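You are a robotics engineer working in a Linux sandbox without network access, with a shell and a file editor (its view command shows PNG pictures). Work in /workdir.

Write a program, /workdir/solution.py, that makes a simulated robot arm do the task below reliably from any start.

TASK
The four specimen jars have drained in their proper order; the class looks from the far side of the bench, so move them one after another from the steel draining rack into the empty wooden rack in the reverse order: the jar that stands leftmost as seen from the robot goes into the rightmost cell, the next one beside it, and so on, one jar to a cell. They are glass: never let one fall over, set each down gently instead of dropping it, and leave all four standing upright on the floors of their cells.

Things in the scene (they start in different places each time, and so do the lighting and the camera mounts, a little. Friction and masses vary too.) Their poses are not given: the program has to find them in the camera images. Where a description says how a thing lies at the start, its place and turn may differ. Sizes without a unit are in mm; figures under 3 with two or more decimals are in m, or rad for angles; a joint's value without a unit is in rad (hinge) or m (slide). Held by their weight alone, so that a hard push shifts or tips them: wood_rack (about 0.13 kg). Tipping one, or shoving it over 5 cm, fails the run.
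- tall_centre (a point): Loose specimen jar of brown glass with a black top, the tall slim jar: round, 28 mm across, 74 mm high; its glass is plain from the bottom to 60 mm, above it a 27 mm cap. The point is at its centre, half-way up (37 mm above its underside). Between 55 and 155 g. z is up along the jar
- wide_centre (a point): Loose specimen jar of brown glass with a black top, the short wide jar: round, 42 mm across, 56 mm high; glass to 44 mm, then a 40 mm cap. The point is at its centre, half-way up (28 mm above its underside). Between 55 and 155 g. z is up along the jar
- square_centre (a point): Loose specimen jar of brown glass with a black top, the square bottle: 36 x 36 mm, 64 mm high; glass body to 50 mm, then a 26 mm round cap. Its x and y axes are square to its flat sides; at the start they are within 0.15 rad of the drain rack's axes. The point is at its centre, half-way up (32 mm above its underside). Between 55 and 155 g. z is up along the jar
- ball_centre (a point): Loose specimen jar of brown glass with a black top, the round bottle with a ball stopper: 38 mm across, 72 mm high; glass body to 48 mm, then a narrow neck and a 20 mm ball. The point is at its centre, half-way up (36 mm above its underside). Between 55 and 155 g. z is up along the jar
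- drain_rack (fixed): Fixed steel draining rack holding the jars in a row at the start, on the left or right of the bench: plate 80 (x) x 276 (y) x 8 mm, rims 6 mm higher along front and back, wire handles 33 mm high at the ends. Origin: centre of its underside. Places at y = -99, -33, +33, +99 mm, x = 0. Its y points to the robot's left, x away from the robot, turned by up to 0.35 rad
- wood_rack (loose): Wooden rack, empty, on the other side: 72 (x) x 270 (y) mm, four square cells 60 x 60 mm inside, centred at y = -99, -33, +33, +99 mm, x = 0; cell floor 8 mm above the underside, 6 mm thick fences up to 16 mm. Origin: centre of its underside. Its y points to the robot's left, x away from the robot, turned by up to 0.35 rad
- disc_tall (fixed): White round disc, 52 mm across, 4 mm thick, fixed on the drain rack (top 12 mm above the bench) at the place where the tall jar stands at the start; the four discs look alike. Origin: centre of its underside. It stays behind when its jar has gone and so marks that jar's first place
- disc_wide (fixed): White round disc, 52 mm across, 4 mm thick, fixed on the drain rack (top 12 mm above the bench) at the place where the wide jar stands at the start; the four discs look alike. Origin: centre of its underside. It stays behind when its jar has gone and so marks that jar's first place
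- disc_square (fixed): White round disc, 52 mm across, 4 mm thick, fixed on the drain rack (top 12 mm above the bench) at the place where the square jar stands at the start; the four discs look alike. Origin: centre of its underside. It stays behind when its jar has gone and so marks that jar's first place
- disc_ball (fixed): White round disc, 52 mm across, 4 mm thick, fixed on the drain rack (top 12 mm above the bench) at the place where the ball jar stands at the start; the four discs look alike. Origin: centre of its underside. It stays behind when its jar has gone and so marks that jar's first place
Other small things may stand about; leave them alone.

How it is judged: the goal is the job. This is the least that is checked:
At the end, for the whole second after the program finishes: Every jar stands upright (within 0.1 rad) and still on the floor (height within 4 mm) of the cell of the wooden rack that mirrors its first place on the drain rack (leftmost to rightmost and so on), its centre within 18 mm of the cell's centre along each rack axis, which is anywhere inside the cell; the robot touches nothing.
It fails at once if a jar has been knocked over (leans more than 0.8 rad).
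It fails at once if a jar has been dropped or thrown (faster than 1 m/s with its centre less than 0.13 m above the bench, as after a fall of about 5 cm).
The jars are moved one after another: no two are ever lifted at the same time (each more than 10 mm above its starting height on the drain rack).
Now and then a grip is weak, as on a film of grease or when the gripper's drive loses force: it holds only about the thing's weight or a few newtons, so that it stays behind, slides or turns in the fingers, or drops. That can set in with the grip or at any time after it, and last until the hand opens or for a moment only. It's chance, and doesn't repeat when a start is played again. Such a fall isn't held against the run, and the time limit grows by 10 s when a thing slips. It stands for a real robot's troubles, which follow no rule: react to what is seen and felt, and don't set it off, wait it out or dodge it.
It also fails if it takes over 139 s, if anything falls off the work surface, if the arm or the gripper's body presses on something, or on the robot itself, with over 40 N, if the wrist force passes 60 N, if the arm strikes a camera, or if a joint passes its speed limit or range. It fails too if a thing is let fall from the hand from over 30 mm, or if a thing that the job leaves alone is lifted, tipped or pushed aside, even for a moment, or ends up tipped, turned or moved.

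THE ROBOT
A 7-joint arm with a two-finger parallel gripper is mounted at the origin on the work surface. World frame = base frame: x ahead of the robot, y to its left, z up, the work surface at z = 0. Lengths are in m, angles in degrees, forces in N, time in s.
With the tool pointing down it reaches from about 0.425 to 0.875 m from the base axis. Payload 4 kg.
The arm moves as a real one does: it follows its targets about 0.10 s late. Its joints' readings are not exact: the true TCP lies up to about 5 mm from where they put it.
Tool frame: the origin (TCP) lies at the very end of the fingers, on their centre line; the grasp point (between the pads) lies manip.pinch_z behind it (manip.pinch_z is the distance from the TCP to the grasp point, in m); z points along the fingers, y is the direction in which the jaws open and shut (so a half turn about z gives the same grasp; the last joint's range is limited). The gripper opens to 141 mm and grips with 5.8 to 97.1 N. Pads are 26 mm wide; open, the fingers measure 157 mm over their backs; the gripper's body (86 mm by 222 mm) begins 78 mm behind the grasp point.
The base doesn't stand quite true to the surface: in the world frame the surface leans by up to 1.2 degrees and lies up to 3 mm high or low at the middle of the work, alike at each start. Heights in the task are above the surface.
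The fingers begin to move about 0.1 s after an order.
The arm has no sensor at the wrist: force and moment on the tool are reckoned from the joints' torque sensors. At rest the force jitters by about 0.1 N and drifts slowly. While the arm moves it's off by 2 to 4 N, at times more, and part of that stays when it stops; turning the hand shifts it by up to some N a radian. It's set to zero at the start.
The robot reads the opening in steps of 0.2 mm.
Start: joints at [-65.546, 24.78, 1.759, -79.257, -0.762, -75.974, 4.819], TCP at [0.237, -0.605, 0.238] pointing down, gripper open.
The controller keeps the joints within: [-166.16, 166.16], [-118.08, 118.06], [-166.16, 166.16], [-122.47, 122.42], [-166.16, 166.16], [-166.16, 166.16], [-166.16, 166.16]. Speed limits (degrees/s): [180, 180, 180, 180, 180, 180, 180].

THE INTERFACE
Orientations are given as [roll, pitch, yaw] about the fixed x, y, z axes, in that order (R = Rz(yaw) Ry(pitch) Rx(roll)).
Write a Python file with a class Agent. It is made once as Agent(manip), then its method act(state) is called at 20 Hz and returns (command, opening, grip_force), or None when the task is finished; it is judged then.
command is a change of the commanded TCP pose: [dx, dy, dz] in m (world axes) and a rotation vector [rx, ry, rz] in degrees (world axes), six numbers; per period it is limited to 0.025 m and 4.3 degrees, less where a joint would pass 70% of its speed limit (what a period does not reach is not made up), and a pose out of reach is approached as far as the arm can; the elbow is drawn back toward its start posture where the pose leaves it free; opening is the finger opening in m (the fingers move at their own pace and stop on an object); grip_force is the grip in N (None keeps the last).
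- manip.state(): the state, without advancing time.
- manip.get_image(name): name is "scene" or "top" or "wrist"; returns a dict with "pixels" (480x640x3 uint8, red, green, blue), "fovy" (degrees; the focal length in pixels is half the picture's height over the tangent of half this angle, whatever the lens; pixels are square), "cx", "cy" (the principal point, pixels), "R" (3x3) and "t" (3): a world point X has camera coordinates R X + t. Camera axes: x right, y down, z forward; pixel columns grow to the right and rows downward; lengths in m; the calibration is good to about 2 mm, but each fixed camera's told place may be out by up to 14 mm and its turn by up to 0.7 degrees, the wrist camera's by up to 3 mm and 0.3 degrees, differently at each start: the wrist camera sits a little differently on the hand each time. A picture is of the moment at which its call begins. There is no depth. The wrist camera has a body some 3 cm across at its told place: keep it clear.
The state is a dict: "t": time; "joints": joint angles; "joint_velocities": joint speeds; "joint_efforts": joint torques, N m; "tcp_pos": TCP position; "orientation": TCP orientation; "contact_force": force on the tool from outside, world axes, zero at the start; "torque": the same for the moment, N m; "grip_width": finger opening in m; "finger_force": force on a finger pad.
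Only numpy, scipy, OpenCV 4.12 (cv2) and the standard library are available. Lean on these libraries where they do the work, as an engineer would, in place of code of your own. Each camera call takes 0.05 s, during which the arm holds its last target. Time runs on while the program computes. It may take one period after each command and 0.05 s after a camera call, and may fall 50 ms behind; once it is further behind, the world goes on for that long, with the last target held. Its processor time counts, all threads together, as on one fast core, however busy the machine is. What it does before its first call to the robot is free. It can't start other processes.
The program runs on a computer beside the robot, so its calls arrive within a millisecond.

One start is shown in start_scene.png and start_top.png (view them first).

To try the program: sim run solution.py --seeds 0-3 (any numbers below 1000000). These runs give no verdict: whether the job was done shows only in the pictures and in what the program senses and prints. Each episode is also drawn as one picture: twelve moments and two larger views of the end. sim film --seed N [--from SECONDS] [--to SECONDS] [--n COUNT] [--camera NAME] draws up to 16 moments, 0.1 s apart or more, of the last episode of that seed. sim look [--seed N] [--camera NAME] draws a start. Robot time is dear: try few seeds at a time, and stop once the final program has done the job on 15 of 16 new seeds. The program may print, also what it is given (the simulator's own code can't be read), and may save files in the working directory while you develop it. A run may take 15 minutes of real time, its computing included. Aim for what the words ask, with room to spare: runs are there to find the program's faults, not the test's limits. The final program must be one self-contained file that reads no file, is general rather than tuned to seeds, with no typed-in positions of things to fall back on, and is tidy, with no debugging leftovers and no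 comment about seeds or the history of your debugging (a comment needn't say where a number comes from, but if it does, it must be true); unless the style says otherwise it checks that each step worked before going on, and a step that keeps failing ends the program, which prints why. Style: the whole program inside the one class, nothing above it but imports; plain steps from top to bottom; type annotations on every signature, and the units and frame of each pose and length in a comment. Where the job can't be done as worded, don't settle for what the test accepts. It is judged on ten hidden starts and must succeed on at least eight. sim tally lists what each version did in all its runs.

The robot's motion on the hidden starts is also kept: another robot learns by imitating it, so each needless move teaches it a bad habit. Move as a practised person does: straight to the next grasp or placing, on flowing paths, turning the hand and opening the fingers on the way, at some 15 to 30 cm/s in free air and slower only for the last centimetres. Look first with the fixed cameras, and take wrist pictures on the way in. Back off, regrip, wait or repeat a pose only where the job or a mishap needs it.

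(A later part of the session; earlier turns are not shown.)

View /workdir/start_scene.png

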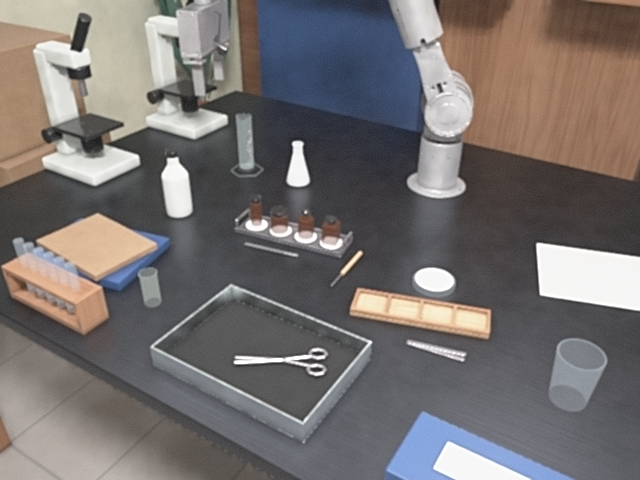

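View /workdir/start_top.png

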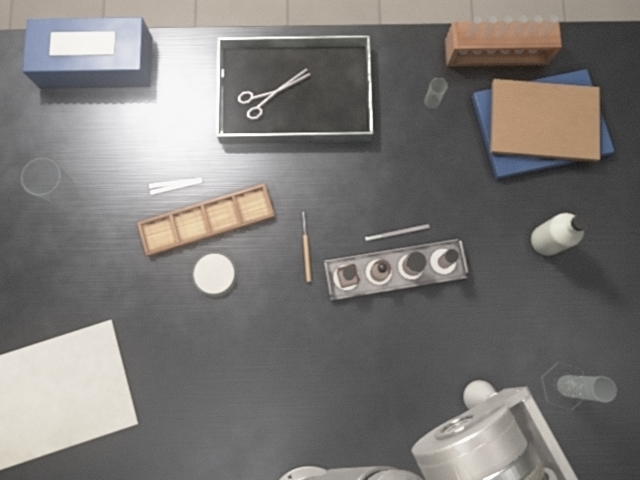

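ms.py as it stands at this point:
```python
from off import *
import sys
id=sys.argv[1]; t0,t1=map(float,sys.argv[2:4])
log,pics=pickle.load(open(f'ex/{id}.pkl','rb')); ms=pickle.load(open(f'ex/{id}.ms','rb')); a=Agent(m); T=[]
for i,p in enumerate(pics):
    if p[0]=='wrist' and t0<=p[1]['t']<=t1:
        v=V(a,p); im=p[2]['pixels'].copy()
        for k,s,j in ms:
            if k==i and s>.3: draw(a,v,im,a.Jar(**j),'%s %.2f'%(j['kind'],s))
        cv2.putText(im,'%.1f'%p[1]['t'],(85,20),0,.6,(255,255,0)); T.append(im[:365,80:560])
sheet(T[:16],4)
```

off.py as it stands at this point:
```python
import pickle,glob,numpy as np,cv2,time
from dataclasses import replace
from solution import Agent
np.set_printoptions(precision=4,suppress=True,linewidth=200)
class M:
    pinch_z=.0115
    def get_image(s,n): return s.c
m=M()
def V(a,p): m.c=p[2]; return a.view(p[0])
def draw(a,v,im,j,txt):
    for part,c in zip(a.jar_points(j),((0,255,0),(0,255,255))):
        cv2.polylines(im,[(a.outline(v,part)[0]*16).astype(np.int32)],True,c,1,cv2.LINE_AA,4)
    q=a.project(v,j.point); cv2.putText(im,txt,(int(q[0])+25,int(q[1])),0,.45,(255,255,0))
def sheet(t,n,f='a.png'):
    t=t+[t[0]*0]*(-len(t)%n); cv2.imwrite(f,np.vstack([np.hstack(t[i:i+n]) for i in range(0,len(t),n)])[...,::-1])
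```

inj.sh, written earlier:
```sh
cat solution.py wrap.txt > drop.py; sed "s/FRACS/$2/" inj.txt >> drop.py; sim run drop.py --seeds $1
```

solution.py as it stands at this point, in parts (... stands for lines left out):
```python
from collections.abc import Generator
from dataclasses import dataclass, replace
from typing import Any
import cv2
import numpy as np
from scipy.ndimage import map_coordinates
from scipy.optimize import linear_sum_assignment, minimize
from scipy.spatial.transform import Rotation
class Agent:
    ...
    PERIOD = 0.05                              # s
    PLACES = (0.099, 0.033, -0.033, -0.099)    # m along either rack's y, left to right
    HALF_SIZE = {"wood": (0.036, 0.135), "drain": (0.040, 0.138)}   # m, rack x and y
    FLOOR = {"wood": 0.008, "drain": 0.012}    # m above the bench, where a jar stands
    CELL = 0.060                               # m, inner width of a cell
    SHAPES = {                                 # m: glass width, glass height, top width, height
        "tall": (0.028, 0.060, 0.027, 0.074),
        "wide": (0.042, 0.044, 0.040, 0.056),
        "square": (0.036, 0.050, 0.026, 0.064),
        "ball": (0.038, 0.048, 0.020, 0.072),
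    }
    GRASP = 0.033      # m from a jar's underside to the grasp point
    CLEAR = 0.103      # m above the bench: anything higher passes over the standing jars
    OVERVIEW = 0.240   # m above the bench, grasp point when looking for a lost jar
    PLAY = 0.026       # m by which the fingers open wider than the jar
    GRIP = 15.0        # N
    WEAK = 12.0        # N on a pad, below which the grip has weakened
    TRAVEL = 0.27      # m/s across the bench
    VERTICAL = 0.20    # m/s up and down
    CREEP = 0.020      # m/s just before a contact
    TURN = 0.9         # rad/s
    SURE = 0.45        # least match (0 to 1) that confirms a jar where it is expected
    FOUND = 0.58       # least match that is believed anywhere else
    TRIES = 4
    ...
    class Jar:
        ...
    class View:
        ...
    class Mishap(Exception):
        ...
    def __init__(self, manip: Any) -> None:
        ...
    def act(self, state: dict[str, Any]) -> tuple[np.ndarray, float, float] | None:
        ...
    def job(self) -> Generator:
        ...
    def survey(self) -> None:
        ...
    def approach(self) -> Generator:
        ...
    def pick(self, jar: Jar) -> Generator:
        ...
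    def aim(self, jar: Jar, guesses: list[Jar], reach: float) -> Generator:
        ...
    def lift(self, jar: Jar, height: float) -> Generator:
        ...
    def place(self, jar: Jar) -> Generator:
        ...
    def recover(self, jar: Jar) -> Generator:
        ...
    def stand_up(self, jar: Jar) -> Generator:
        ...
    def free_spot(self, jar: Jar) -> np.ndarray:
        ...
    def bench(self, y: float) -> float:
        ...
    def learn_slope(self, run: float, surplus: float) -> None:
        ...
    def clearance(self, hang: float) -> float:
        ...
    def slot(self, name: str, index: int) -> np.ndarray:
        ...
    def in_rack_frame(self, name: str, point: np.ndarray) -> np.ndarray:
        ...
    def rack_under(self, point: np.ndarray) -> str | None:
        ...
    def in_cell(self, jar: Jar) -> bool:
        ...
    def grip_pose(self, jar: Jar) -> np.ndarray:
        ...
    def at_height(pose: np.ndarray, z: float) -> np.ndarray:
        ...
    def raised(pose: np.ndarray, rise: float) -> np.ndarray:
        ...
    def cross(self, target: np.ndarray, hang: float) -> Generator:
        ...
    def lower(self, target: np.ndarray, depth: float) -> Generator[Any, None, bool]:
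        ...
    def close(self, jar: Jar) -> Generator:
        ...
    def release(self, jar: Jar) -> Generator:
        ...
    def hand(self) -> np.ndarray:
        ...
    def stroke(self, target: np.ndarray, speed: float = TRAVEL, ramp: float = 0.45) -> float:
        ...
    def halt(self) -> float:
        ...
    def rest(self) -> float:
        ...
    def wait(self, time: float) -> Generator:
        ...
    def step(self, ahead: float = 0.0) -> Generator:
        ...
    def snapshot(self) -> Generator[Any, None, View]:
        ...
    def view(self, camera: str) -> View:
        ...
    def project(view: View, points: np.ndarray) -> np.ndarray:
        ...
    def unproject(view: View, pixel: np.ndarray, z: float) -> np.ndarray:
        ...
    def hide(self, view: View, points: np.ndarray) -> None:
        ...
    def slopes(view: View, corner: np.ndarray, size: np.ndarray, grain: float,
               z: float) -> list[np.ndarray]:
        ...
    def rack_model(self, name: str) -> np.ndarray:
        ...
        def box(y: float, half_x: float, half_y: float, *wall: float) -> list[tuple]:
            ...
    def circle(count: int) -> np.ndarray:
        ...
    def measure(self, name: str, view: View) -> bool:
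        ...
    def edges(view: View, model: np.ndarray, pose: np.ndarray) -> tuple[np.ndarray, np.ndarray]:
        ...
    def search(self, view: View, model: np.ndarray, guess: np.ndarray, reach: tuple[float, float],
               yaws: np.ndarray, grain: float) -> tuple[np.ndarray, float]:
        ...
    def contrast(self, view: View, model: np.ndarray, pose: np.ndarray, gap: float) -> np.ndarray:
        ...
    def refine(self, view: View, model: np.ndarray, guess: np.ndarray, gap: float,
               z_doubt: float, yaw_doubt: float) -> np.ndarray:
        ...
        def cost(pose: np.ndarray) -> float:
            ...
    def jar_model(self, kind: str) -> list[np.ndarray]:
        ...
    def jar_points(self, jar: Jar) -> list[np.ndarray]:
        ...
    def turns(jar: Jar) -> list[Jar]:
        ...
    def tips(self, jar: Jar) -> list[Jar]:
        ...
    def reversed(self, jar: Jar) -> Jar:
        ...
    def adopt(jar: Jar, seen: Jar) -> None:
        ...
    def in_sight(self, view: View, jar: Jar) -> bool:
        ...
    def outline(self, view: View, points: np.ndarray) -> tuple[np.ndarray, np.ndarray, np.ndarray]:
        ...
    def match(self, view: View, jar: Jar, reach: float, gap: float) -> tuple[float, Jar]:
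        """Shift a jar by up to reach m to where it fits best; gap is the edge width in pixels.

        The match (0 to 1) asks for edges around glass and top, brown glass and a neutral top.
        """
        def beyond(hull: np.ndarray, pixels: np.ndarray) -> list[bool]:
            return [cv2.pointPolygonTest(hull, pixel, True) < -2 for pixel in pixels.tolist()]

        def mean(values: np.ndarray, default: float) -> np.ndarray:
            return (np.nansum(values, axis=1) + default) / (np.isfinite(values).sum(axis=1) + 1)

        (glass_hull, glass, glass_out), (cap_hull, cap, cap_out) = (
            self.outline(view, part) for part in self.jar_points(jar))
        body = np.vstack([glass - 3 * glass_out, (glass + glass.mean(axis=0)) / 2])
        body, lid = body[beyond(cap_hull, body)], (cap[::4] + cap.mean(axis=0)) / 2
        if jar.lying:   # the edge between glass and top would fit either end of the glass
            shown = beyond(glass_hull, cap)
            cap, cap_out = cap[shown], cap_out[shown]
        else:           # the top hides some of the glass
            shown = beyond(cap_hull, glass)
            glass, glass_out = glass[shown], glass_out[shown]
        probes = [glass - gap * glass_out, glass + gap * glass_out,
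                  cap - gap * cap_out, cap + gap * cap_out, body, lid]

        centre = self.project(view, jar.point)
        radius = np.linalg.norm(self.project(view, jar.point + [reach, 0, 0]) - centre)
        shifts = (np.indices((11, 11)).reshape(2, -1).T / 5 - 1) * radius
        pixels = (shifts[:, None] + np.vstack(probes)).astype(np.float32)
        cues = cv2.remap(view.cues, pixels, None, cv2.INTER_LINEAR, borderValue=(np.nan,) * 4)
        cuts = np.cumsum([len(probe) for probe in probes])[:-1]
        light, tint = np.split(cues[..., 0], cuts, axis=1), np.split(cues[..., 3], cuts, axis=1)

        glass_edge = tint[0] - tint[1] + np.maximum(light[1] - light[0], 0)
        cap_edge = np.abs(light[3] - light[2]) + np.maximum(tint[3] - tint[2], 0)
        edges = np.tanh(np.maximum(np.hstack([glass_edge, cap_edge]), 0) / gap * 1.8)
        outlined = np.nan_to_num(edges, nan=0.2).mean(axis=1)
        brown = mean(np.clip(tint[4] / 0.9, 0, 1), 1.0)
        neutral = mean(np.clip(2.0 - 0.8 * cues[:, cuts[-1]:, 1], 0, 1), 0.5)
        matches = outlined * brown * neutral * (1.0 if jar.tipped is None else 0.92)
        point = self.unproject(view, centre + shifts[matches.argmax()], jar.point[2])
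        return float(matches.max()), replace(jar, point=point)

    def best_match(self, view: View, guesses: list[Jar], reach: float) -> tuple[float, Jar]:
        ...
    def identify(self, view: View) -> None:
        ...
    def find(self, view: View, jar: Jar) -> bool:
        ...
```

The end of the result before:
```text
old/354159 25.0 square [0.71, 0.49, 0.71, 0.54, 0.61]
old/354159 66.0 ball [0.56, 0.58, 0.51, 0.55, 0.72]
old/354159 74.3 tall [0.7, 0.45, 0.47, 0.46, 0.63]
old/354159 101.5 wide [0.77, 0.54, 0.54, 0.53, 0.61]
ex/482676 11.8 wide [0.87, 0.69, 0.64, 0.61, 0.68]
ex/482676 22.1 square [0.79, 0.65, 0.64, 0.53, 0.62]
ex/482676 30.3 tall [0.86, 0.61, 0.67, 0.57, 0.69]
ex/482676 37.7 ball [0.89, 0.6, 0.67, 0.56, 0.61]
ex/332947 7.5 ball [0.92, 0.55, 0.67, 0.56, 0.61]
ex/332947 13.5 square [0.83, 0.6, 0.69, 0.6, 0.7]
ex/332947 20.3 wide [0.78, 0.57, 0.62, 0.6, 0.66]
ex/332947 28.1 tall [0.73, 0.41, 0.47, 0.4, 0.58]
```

```bash
cd /workdir; sed -i 's/if jar.tipped is None else 0.92)/if jar.tipped is None else 0.96)/' solution.py; (sh inj.sh 4 "(.35,0,.4,0)" > o1.txt &  sh inj.sh 9 "(.4,.3,0,.7)" > o2.txt; wait); cat o1.txt o2.txt| grep -v -e Warn -e 'o=s' | cut -c1-170
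```

```text
seed 4: ran (76.04 s, 0.24 s of it while the program computed)
  peaks (forces smoothed over 0.04 s; joint_speed as a share of its limit): {'wrist_N': 13.84, 'joint_speed': 0.47}
  printed:
      r 2.1 wood True [14.7 -1.8  6.1 26.9] 0.50
      r 3.7 drain True [-3.   3.9 -5.3 18.6] 0.59
      m 4.3 tall 0.76 [0.5 4.7] turn 0.00  
      grip 5.4 tall 0.0276 [-0.  -0.2  0.7  1.9 -3.2]
      INJECT 7.1
    7.3 s, tall jar: slipped out of the fingers
      r 9.1 wood True [  4.5  -0.3   0.  -29. ] 0.53
      find True Agent.Jar(kind='tall', cell=3, point=array([ 0.5309, -0.107 ,  0.0153]), heading=np.float64(-1.5707963267948968), lying=True, tipped=None, strayed=True, h
      find True Agent.Jar(kind='tall', cell=3, point=array([ 0.5309, -0.107 ,  0.0153]), heading=np.float64(-1.5707963267948968), lying=True, tipped=None, strayed=True, h
      m 10.2 tall 0.82 [-1.2  0.8] turn 0.05 lying 
      set 11.5 True [-0.1  0.6 13.5 -1.9  0.9] 
      grip 12.1 tall 0.0261 [-0.8  0.8 -3.5  0.9  1.1]
      spot [ 0.492 -0.208]
      spot [ 0.492 -0.208]
      set 14.8 True [-0.5  0.8 15.3  1.2  0.9] 
      m 15.8 tall 0.76 [-4.5  3.7] turn -2.99 lying 
      grip 18.3 tall 0.0278 [ 0.7  1.2 -2.  -0.7  2. ]
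      set 21.9 True [ 0.3  0.2  1.2 12.9 -2.7] 
      m 23.8 tall 0.81 [1.  5.5] turn 0.00  
      grip 26.1 tall 0.0276 [-0.1  0.  -0.2 -0.2  0. ]
      r 27.5 wood True [ -4.1   0.1   0.  -15.6] 0.35
      set 28.5 True [ 0.  -0.5 -0.8 -1.  -0.6] 
      m 29.3 tall 0.88 [-0.9 -1.1] turn 0.00  
      m 31.7 wide 0.86 [-0.3  3.6] turn 0.00  
      grip 32.8 wide 0.0416 [-0.6  0.2 -1.7  0.7 -1.5]
      r 35.6 wood True [-0.3 -0.5  0.1 10.3] 0.44
      set 36.7 True [-0.7 -0.1 -3.7 -0.6 -0.3] 
      m 37.5 wide 0.90 [-2.  -0.8] turn 0.00  
      m 39.5 square 0.89 [-1.2  4.7] turn 0.05  
      grip 40.6 square 0.0359 [-0.1 -1.1 -0.5 -2.7 -1.4]
      INJECT 42.0
    42.2 s, square jar: slipped out of the fingers
      r 44.0 wood True [ 3.1  0.   0.  -3.4] 0.51
      find True Agent.Jar(kind='square', cell=1, point=array([ 0.5101, -0.0541,  0.0164]), heading=np.float64(-0.3490658503988667), lying=True, tipped=None, strayed=True,
      find True Agent.Jar(kind='square', cell=1, point=array([ 0.5101, -0.0541,  0.0164]), heading=np.float64(-0.3490658503988667), lying=True, tipped=None, strayed=True,
      m 45.9 square 0.74 [1.4 0.3] turn 0.00 lying 
      set 47.1 True [-0.2  0.1 14.4 -5.8  0. ] 
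      grip 47.8 square 0.0361 [-0.4  0.1 -3.3 -2.  -0.2]
      spot [ 0.416 -0.176]
      spot [ 0.416 -0.176]
      set 51.4 True [ 0.9 -0.7 23.1 -0.2 -0.7] 
      m 52.3 square 0.65 [-0.3 -0.8] turn -3.09 lying 
      set 54.4 True [ 0.3  0.8 -0.1  0.6  3. ] 
      grip 54.8 square 0.0361 [ 0.3  0.8 -1.2  0.6  3. ]
      set 58.4 True [ 0.3  0.1  1.9 13.5 -2.9] 
      m 60.4 square 0.88 [1.7 4.8] turn 0.05  
      grip 62.7 square 0.0363 [ 0.1 -0.  -1.5 -0.2 -0. ]
      r 64.4 wood True [-2.1 -0.3  0.5 -1.7] 0.41
      set 65.4 True [ 0.2  0.1 -1.8 -1.6  0.3] 
      m 66.2 square 0.81 [0.1 0.6] turn 0.00  
      m 67.8 ball 0.90 [-1.7  1.3] turn 0.00  
      grip 68.9 ball 0.0377 [ 0.   0.3 -0.3 -1.1 -0.1]
      r 71.3 wood True [ 0.7  0.1  0.3 -1.4] 0.48
      set 73.4 True [-0.1 -0.   1.4  0.4 -0.7] slipped
      m 74.2 ball 0.89 [-0.9 -1.1] turn 0.00  
    All four jars stand in their cells.
    id 570252
seed 4 drawn, picture: /workdir/pics/film_36_4.png
1 run
seed 9: stopped at 54.85 s: the force at the wrist passed 60 N (54.85 s, 0.23 s of it while the program computed)
  peaks (forces smoothed over 0.04 s; joint_speed as a share of its limit): {'wrist_N': 60.12, 'joint_speed': 0.46}
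  printed:
      r 2.5 drain True [-12.3  -6.    7.6  10. ] 0.51
      m 3.1 wide 0.57 [-1.2  1.9] turn 0.00  
      grip 4.2 wide 0.0416 [-1.1 -5.   0.7 -5.9 -4.2]
      INJECT 5.4
    5.6 s, wide jar: slipped out of the fingers
      r 7.3 wood True [ -5.4  11.8   0.  -17.9] 0.35
      find True Agent.Jar(kind='wide', cell=3, point=array([0.6631, 0.0279, 0.0253]), heading=np.float64(-1.5707963267948968), lying=True, tipped=None, strayed=True, home
      find True Agent.Jar(kind='wide', cell=3, point=array([0.6631, 0.0279, 0.0253]), heading=np.float64(-1.5707963267948968), lying=True, tipped=None, strayed=True, home
      m 8.6 wide 0.60 [9.2 0.8] turn 0.05 lying 
      grip 10.9 wide 0.0416 [-0.1  0.  -1.   0.9 -0.8]
      spot [0.448 0.052]
      spot [0.448 0.052]
      set 14.8 True [ 0.3 -0.1 -1.7  1.3 -0.2] 
      m 15.8 wide 0.63 [ 0.1 -0.8] turn -2.99 lying 
      grip 18.4 wide 0.0418 [-0.4  0.8 -2.3 -1.5  0.3]
      set 22.1 True [ 0.2  0.1 -3.2  9.4 -4.2] 
      m 24.1 wide 0.68 [-2.2 -1.5] turn 0.00  
      grip 26.4 wide 0.0416 [-0.1 -0.   0.9 -0.3 -0. ]
      r 28.0 wood True [-0.8  1.1  0.  16.7] 0.25
      set 29.1 True [-0.   0.6  0.2  0.2  0.6] 
      m 29.8 wide 0.84 [-2.5 -0.1] turn 0.00  
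      m 31.3 ball 0.75 [-1.9 -0.8] turn 0.00  
      grip 32.4 ball 0.0377 [-0.4  0.6 -0.9  0.6  1.2]
    33.2 s, ball jar: weak grip, gripping again
      grip 33.9 ball 0.0377 [ 2.1 -0.2  1.7  0.2 -1.2]
      r 36.2 wood True [  1.5  -0.1   0.  -16.3] 0.34
      set 37.1 True [-0.4  1.6  0.3  1.6 -0.5] 
      m 38.0 ball 0.88 [-2.3  1.3] turn 0.00  
      m 40.0 square 0.64 [-2.3 -0.5] turn 0.15  
      grip 41.1 square 0.0361 [ 0.1  0.2 -2.1 -3.2  0.8]
      INJECT 42.7
    42.9 s, square jar: slipped out of the fingers
      r 44.7 wood True [-1.2 -0.2  0.   2.3] 0.33
      m 44.7 wide 0.90 [1.  0.2] turn 0.00  
      find True Agent.Jar(kind='square', cell=1, point=array([0.6817, 0.0988, 0.022 ]), heading=np.float64(2.96705972839036), lying=True, tipped=None, strayed=True, home=
      find True Agent.Jar(kind='square', cell=1, point=array([0.6817, 0.0988, 0.022 ]), heading=np.float64(2.96705972839036), lying=True, tipped=None, strayed=True, home=
      m 46.8 square 0.56 [ 2.1 -1.9] turn 0.05 lying 
      grip 49.2 square 0.0361 [ 0.7  0.2 -0.5 -0.1 -1.1]
      spot [ 0.416 -0.172]
      spot [ 0.416 -0.172]
      set 54.5 True [ 0.3 -0.3 -7.   1.6 -0.1] 
    Stopped at 54.8 s: the hand has run into something
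seed 9 drawn, picture: /workdir/pics/film_37_9.png
1 run
```

```bash
cd /workdir; sim film --seed 9 --from 53 --to 54.8 --n 4 --camera top;  sim film --seed 9 --from 53 --to 54.8 --n 4 --camera scene; python3 ms.py 570252 14 62
```

View /workdir/pics/film_37_9.png

View /workdir/a.png

```text
picture: /workdir/pics/part_3_9.png
picture: /workdir/pics/part_4_9.png
```

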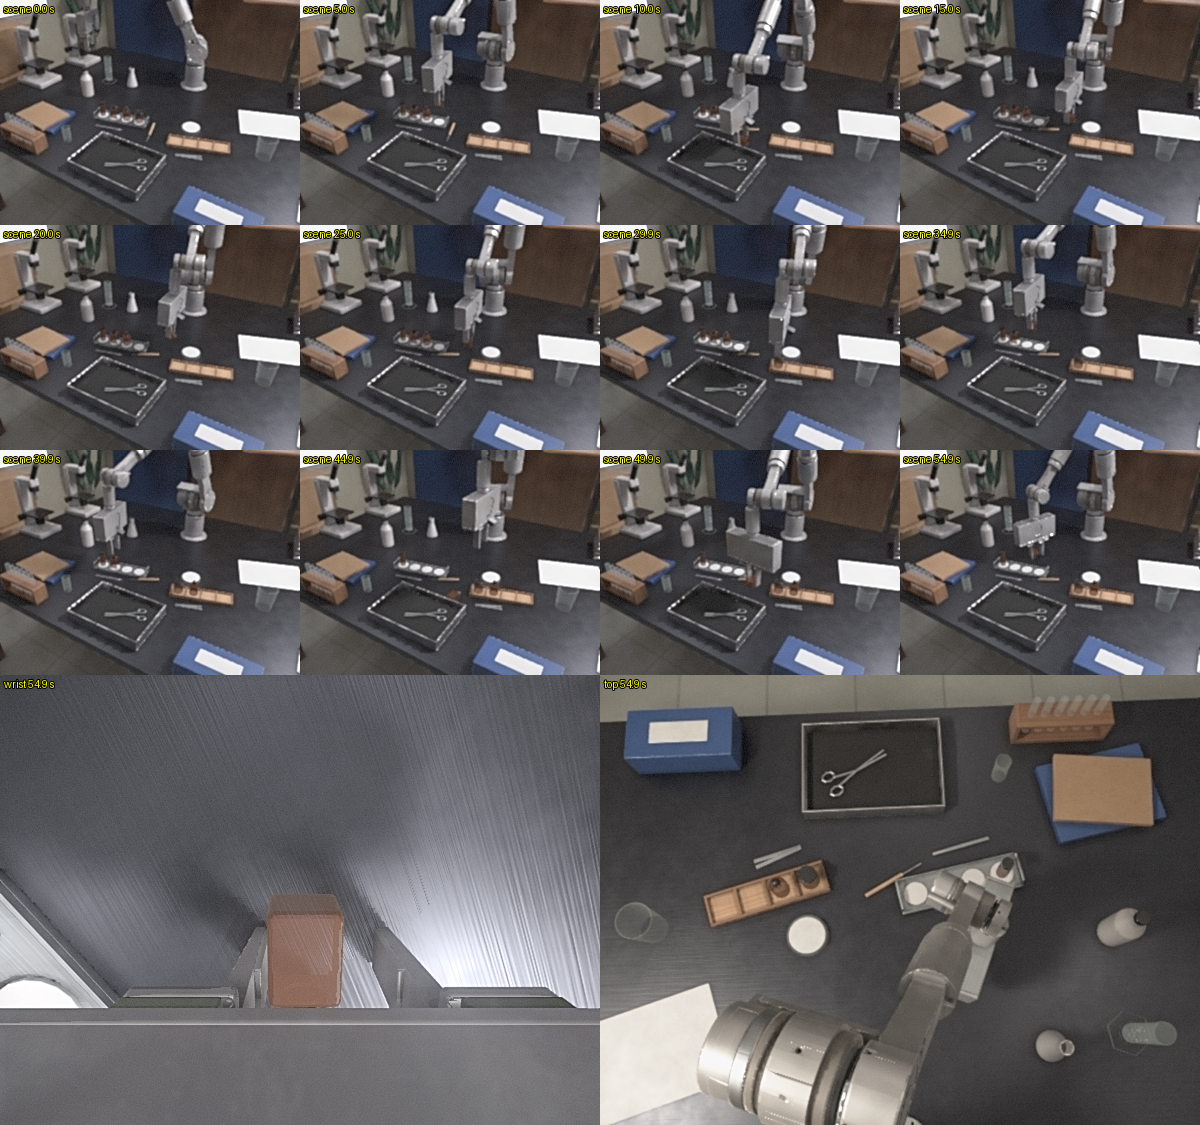

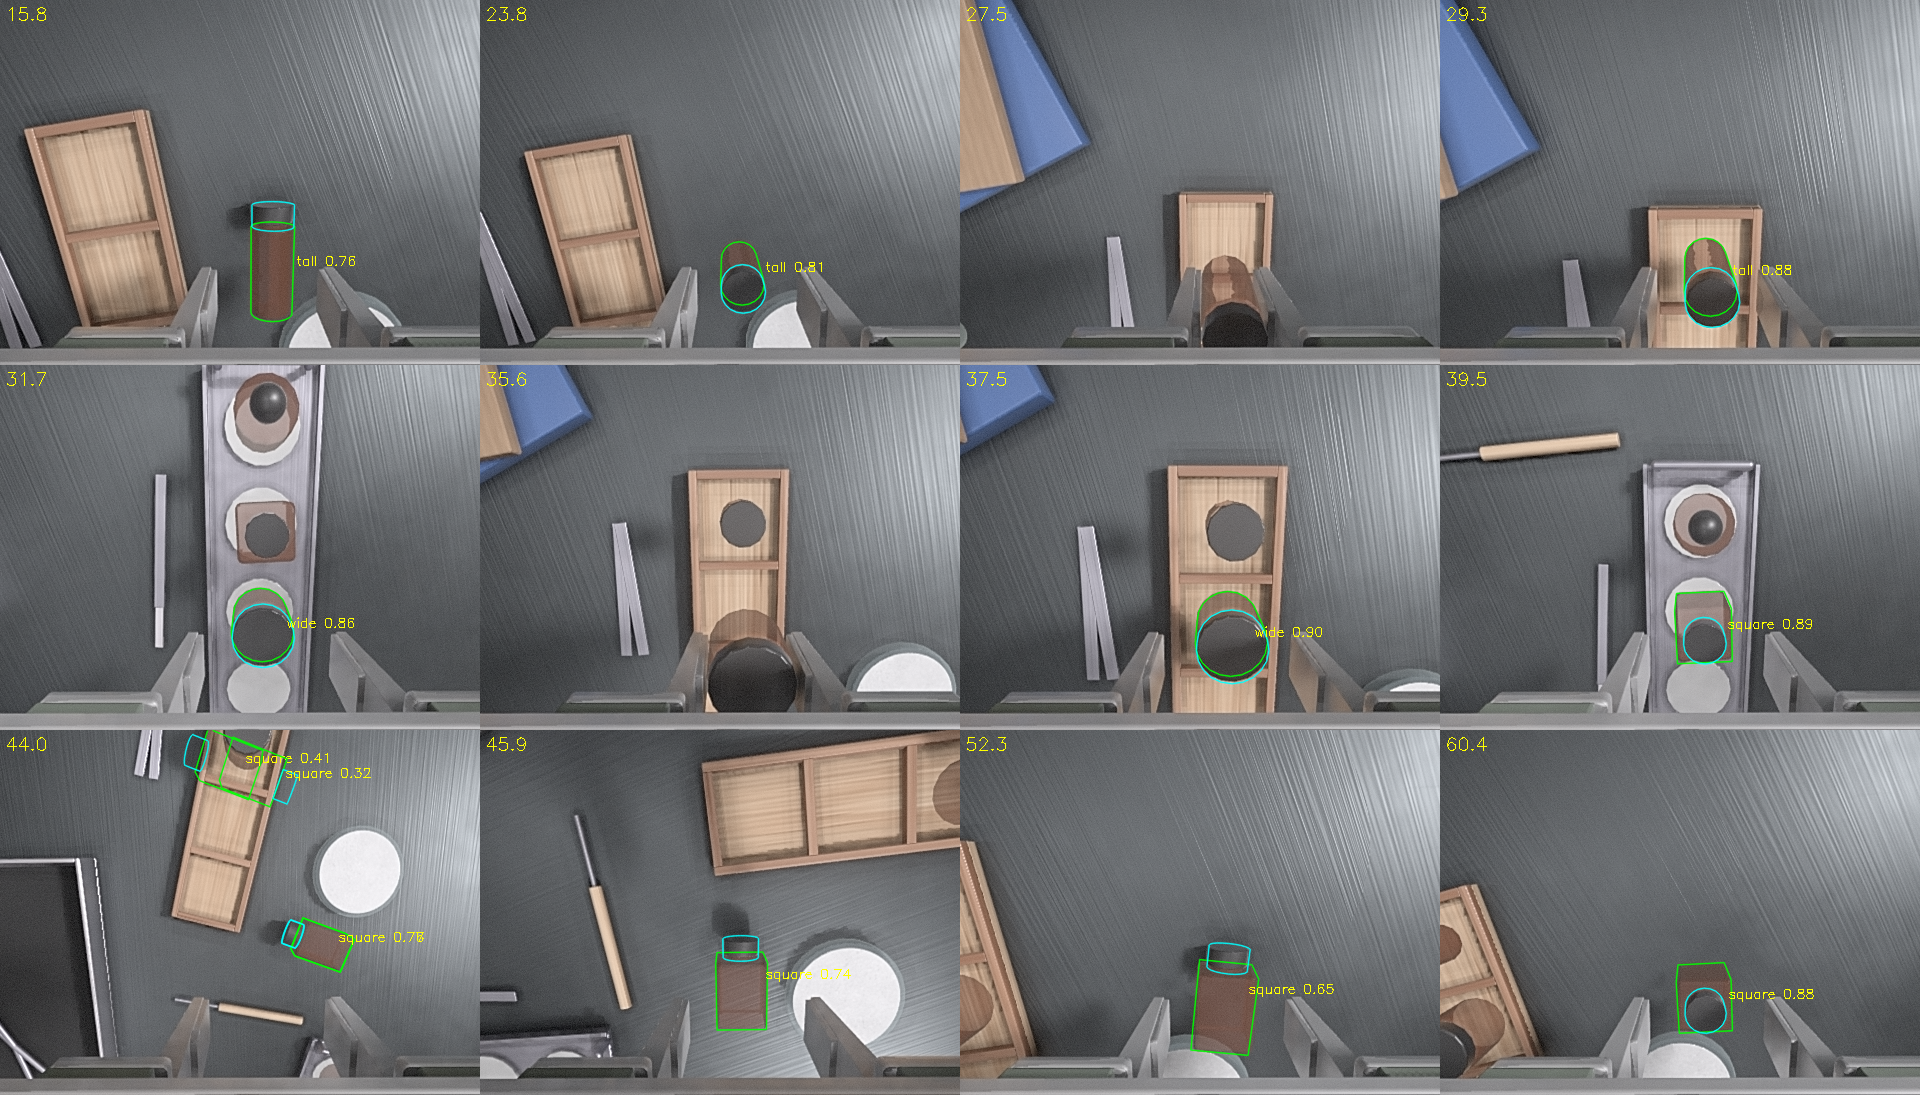

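```bash
cd /workdir; cat > t6.py <<'E'
from off import *
log,pics=pickle.load(open('ex/570252.pkl','rb')); a=Agent(m)
v=V(a,pics[0]); grain=.004; corner,size=np.array([.3,-.4]),np.array([125,200]); err=np.array([.0147,-.0018])
bare=np.hypot(*a.slopes(v,corner-err,size,grain,0.))[...,:2].max(2)<1.2
im=cv2.cvtColor(bare.astype(np.uint8)*255,8)
for p in((.492,-.208),(.416,-.176)): cv2.circle(im,(int((p[1]+.4)/grain),int((p[0]-.3)/grain)),2,(255,0,0),-1)
sheet([cv2.resize(im[::-1,::-1],(640,480)),pics[0][2]['pixels'],pics[-3][2]['pixels']],3)
for n,s,c,r in pics:
    if n=='wrist' and s['t']>8:
        g=c['pixels'][:345].min(2)>190; k,l,st,cen=cv2.connectedComponentsWithStats(cv2.morphologyEx(g.astype(np.uint8),cv2.MORPH_OPEN,np.ones((25,25))))
        print(round(s['t'],1),[a.unproject(V(a,(n,s,c)),q,.025).round(3) for q in cen[1:]])
E
python3 t6.py
```

View /workdir/a.png

```text
9.1 [array([ 0.284, -0.137,  0.025]), array([ 0.474, -0.124,  0.025])]
10.2 [array([ 0.337, -0.199,  0.025]), array([ 0.473, -0.126,  0.025])]
15.8 [array([ 0.482, -0.151,  0.025])]
23.8 [array([ 0.476, -0.148,  0.025])]
27.5 [array([ 0.341, -0.364,  0.025]), array([ 0.341, -0.342,  0.025])]
29.3 [array([ 0.377, -0.355,  0.025])]
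31.7 [array([0.318, 0.361, 0.025])]
35.6 [array([ 0.363, -0.293,  0.025]), array([ 0.461, -0.148,  0.025])]
37.5 []
39.5 []
44.0 [array([ 0.301, -0.169,  0.025]), array([ 0.469, -0.125,  0.025])]
45.9 [array([ 0.477, -0.13 ,  0.025])]
52.3 [array([ 0.223, -0.242,  0.025])]
60.4 [array([ 0.449, -0.134,  0.025])]
64.4 [array([ 0.376, -0.25 ,  0.025]), array([ 0.471, -0.12 ,  0.025])]
66.2 [array([ 0.408, -0.248,  0.025]), array([ 0.471, -0.124,  0.025])]
67.8 []
71.3 [array([ 0.377, -0.201,  0.025]), array([ 0.472, -0.118,  0.025])]
74.2 [array([ 0.473, -0.119,  0.025])]
74.6 [array([ 0.402, -0.203,  0.025]), array([ 0.472, -0.118,  0.025])]
```

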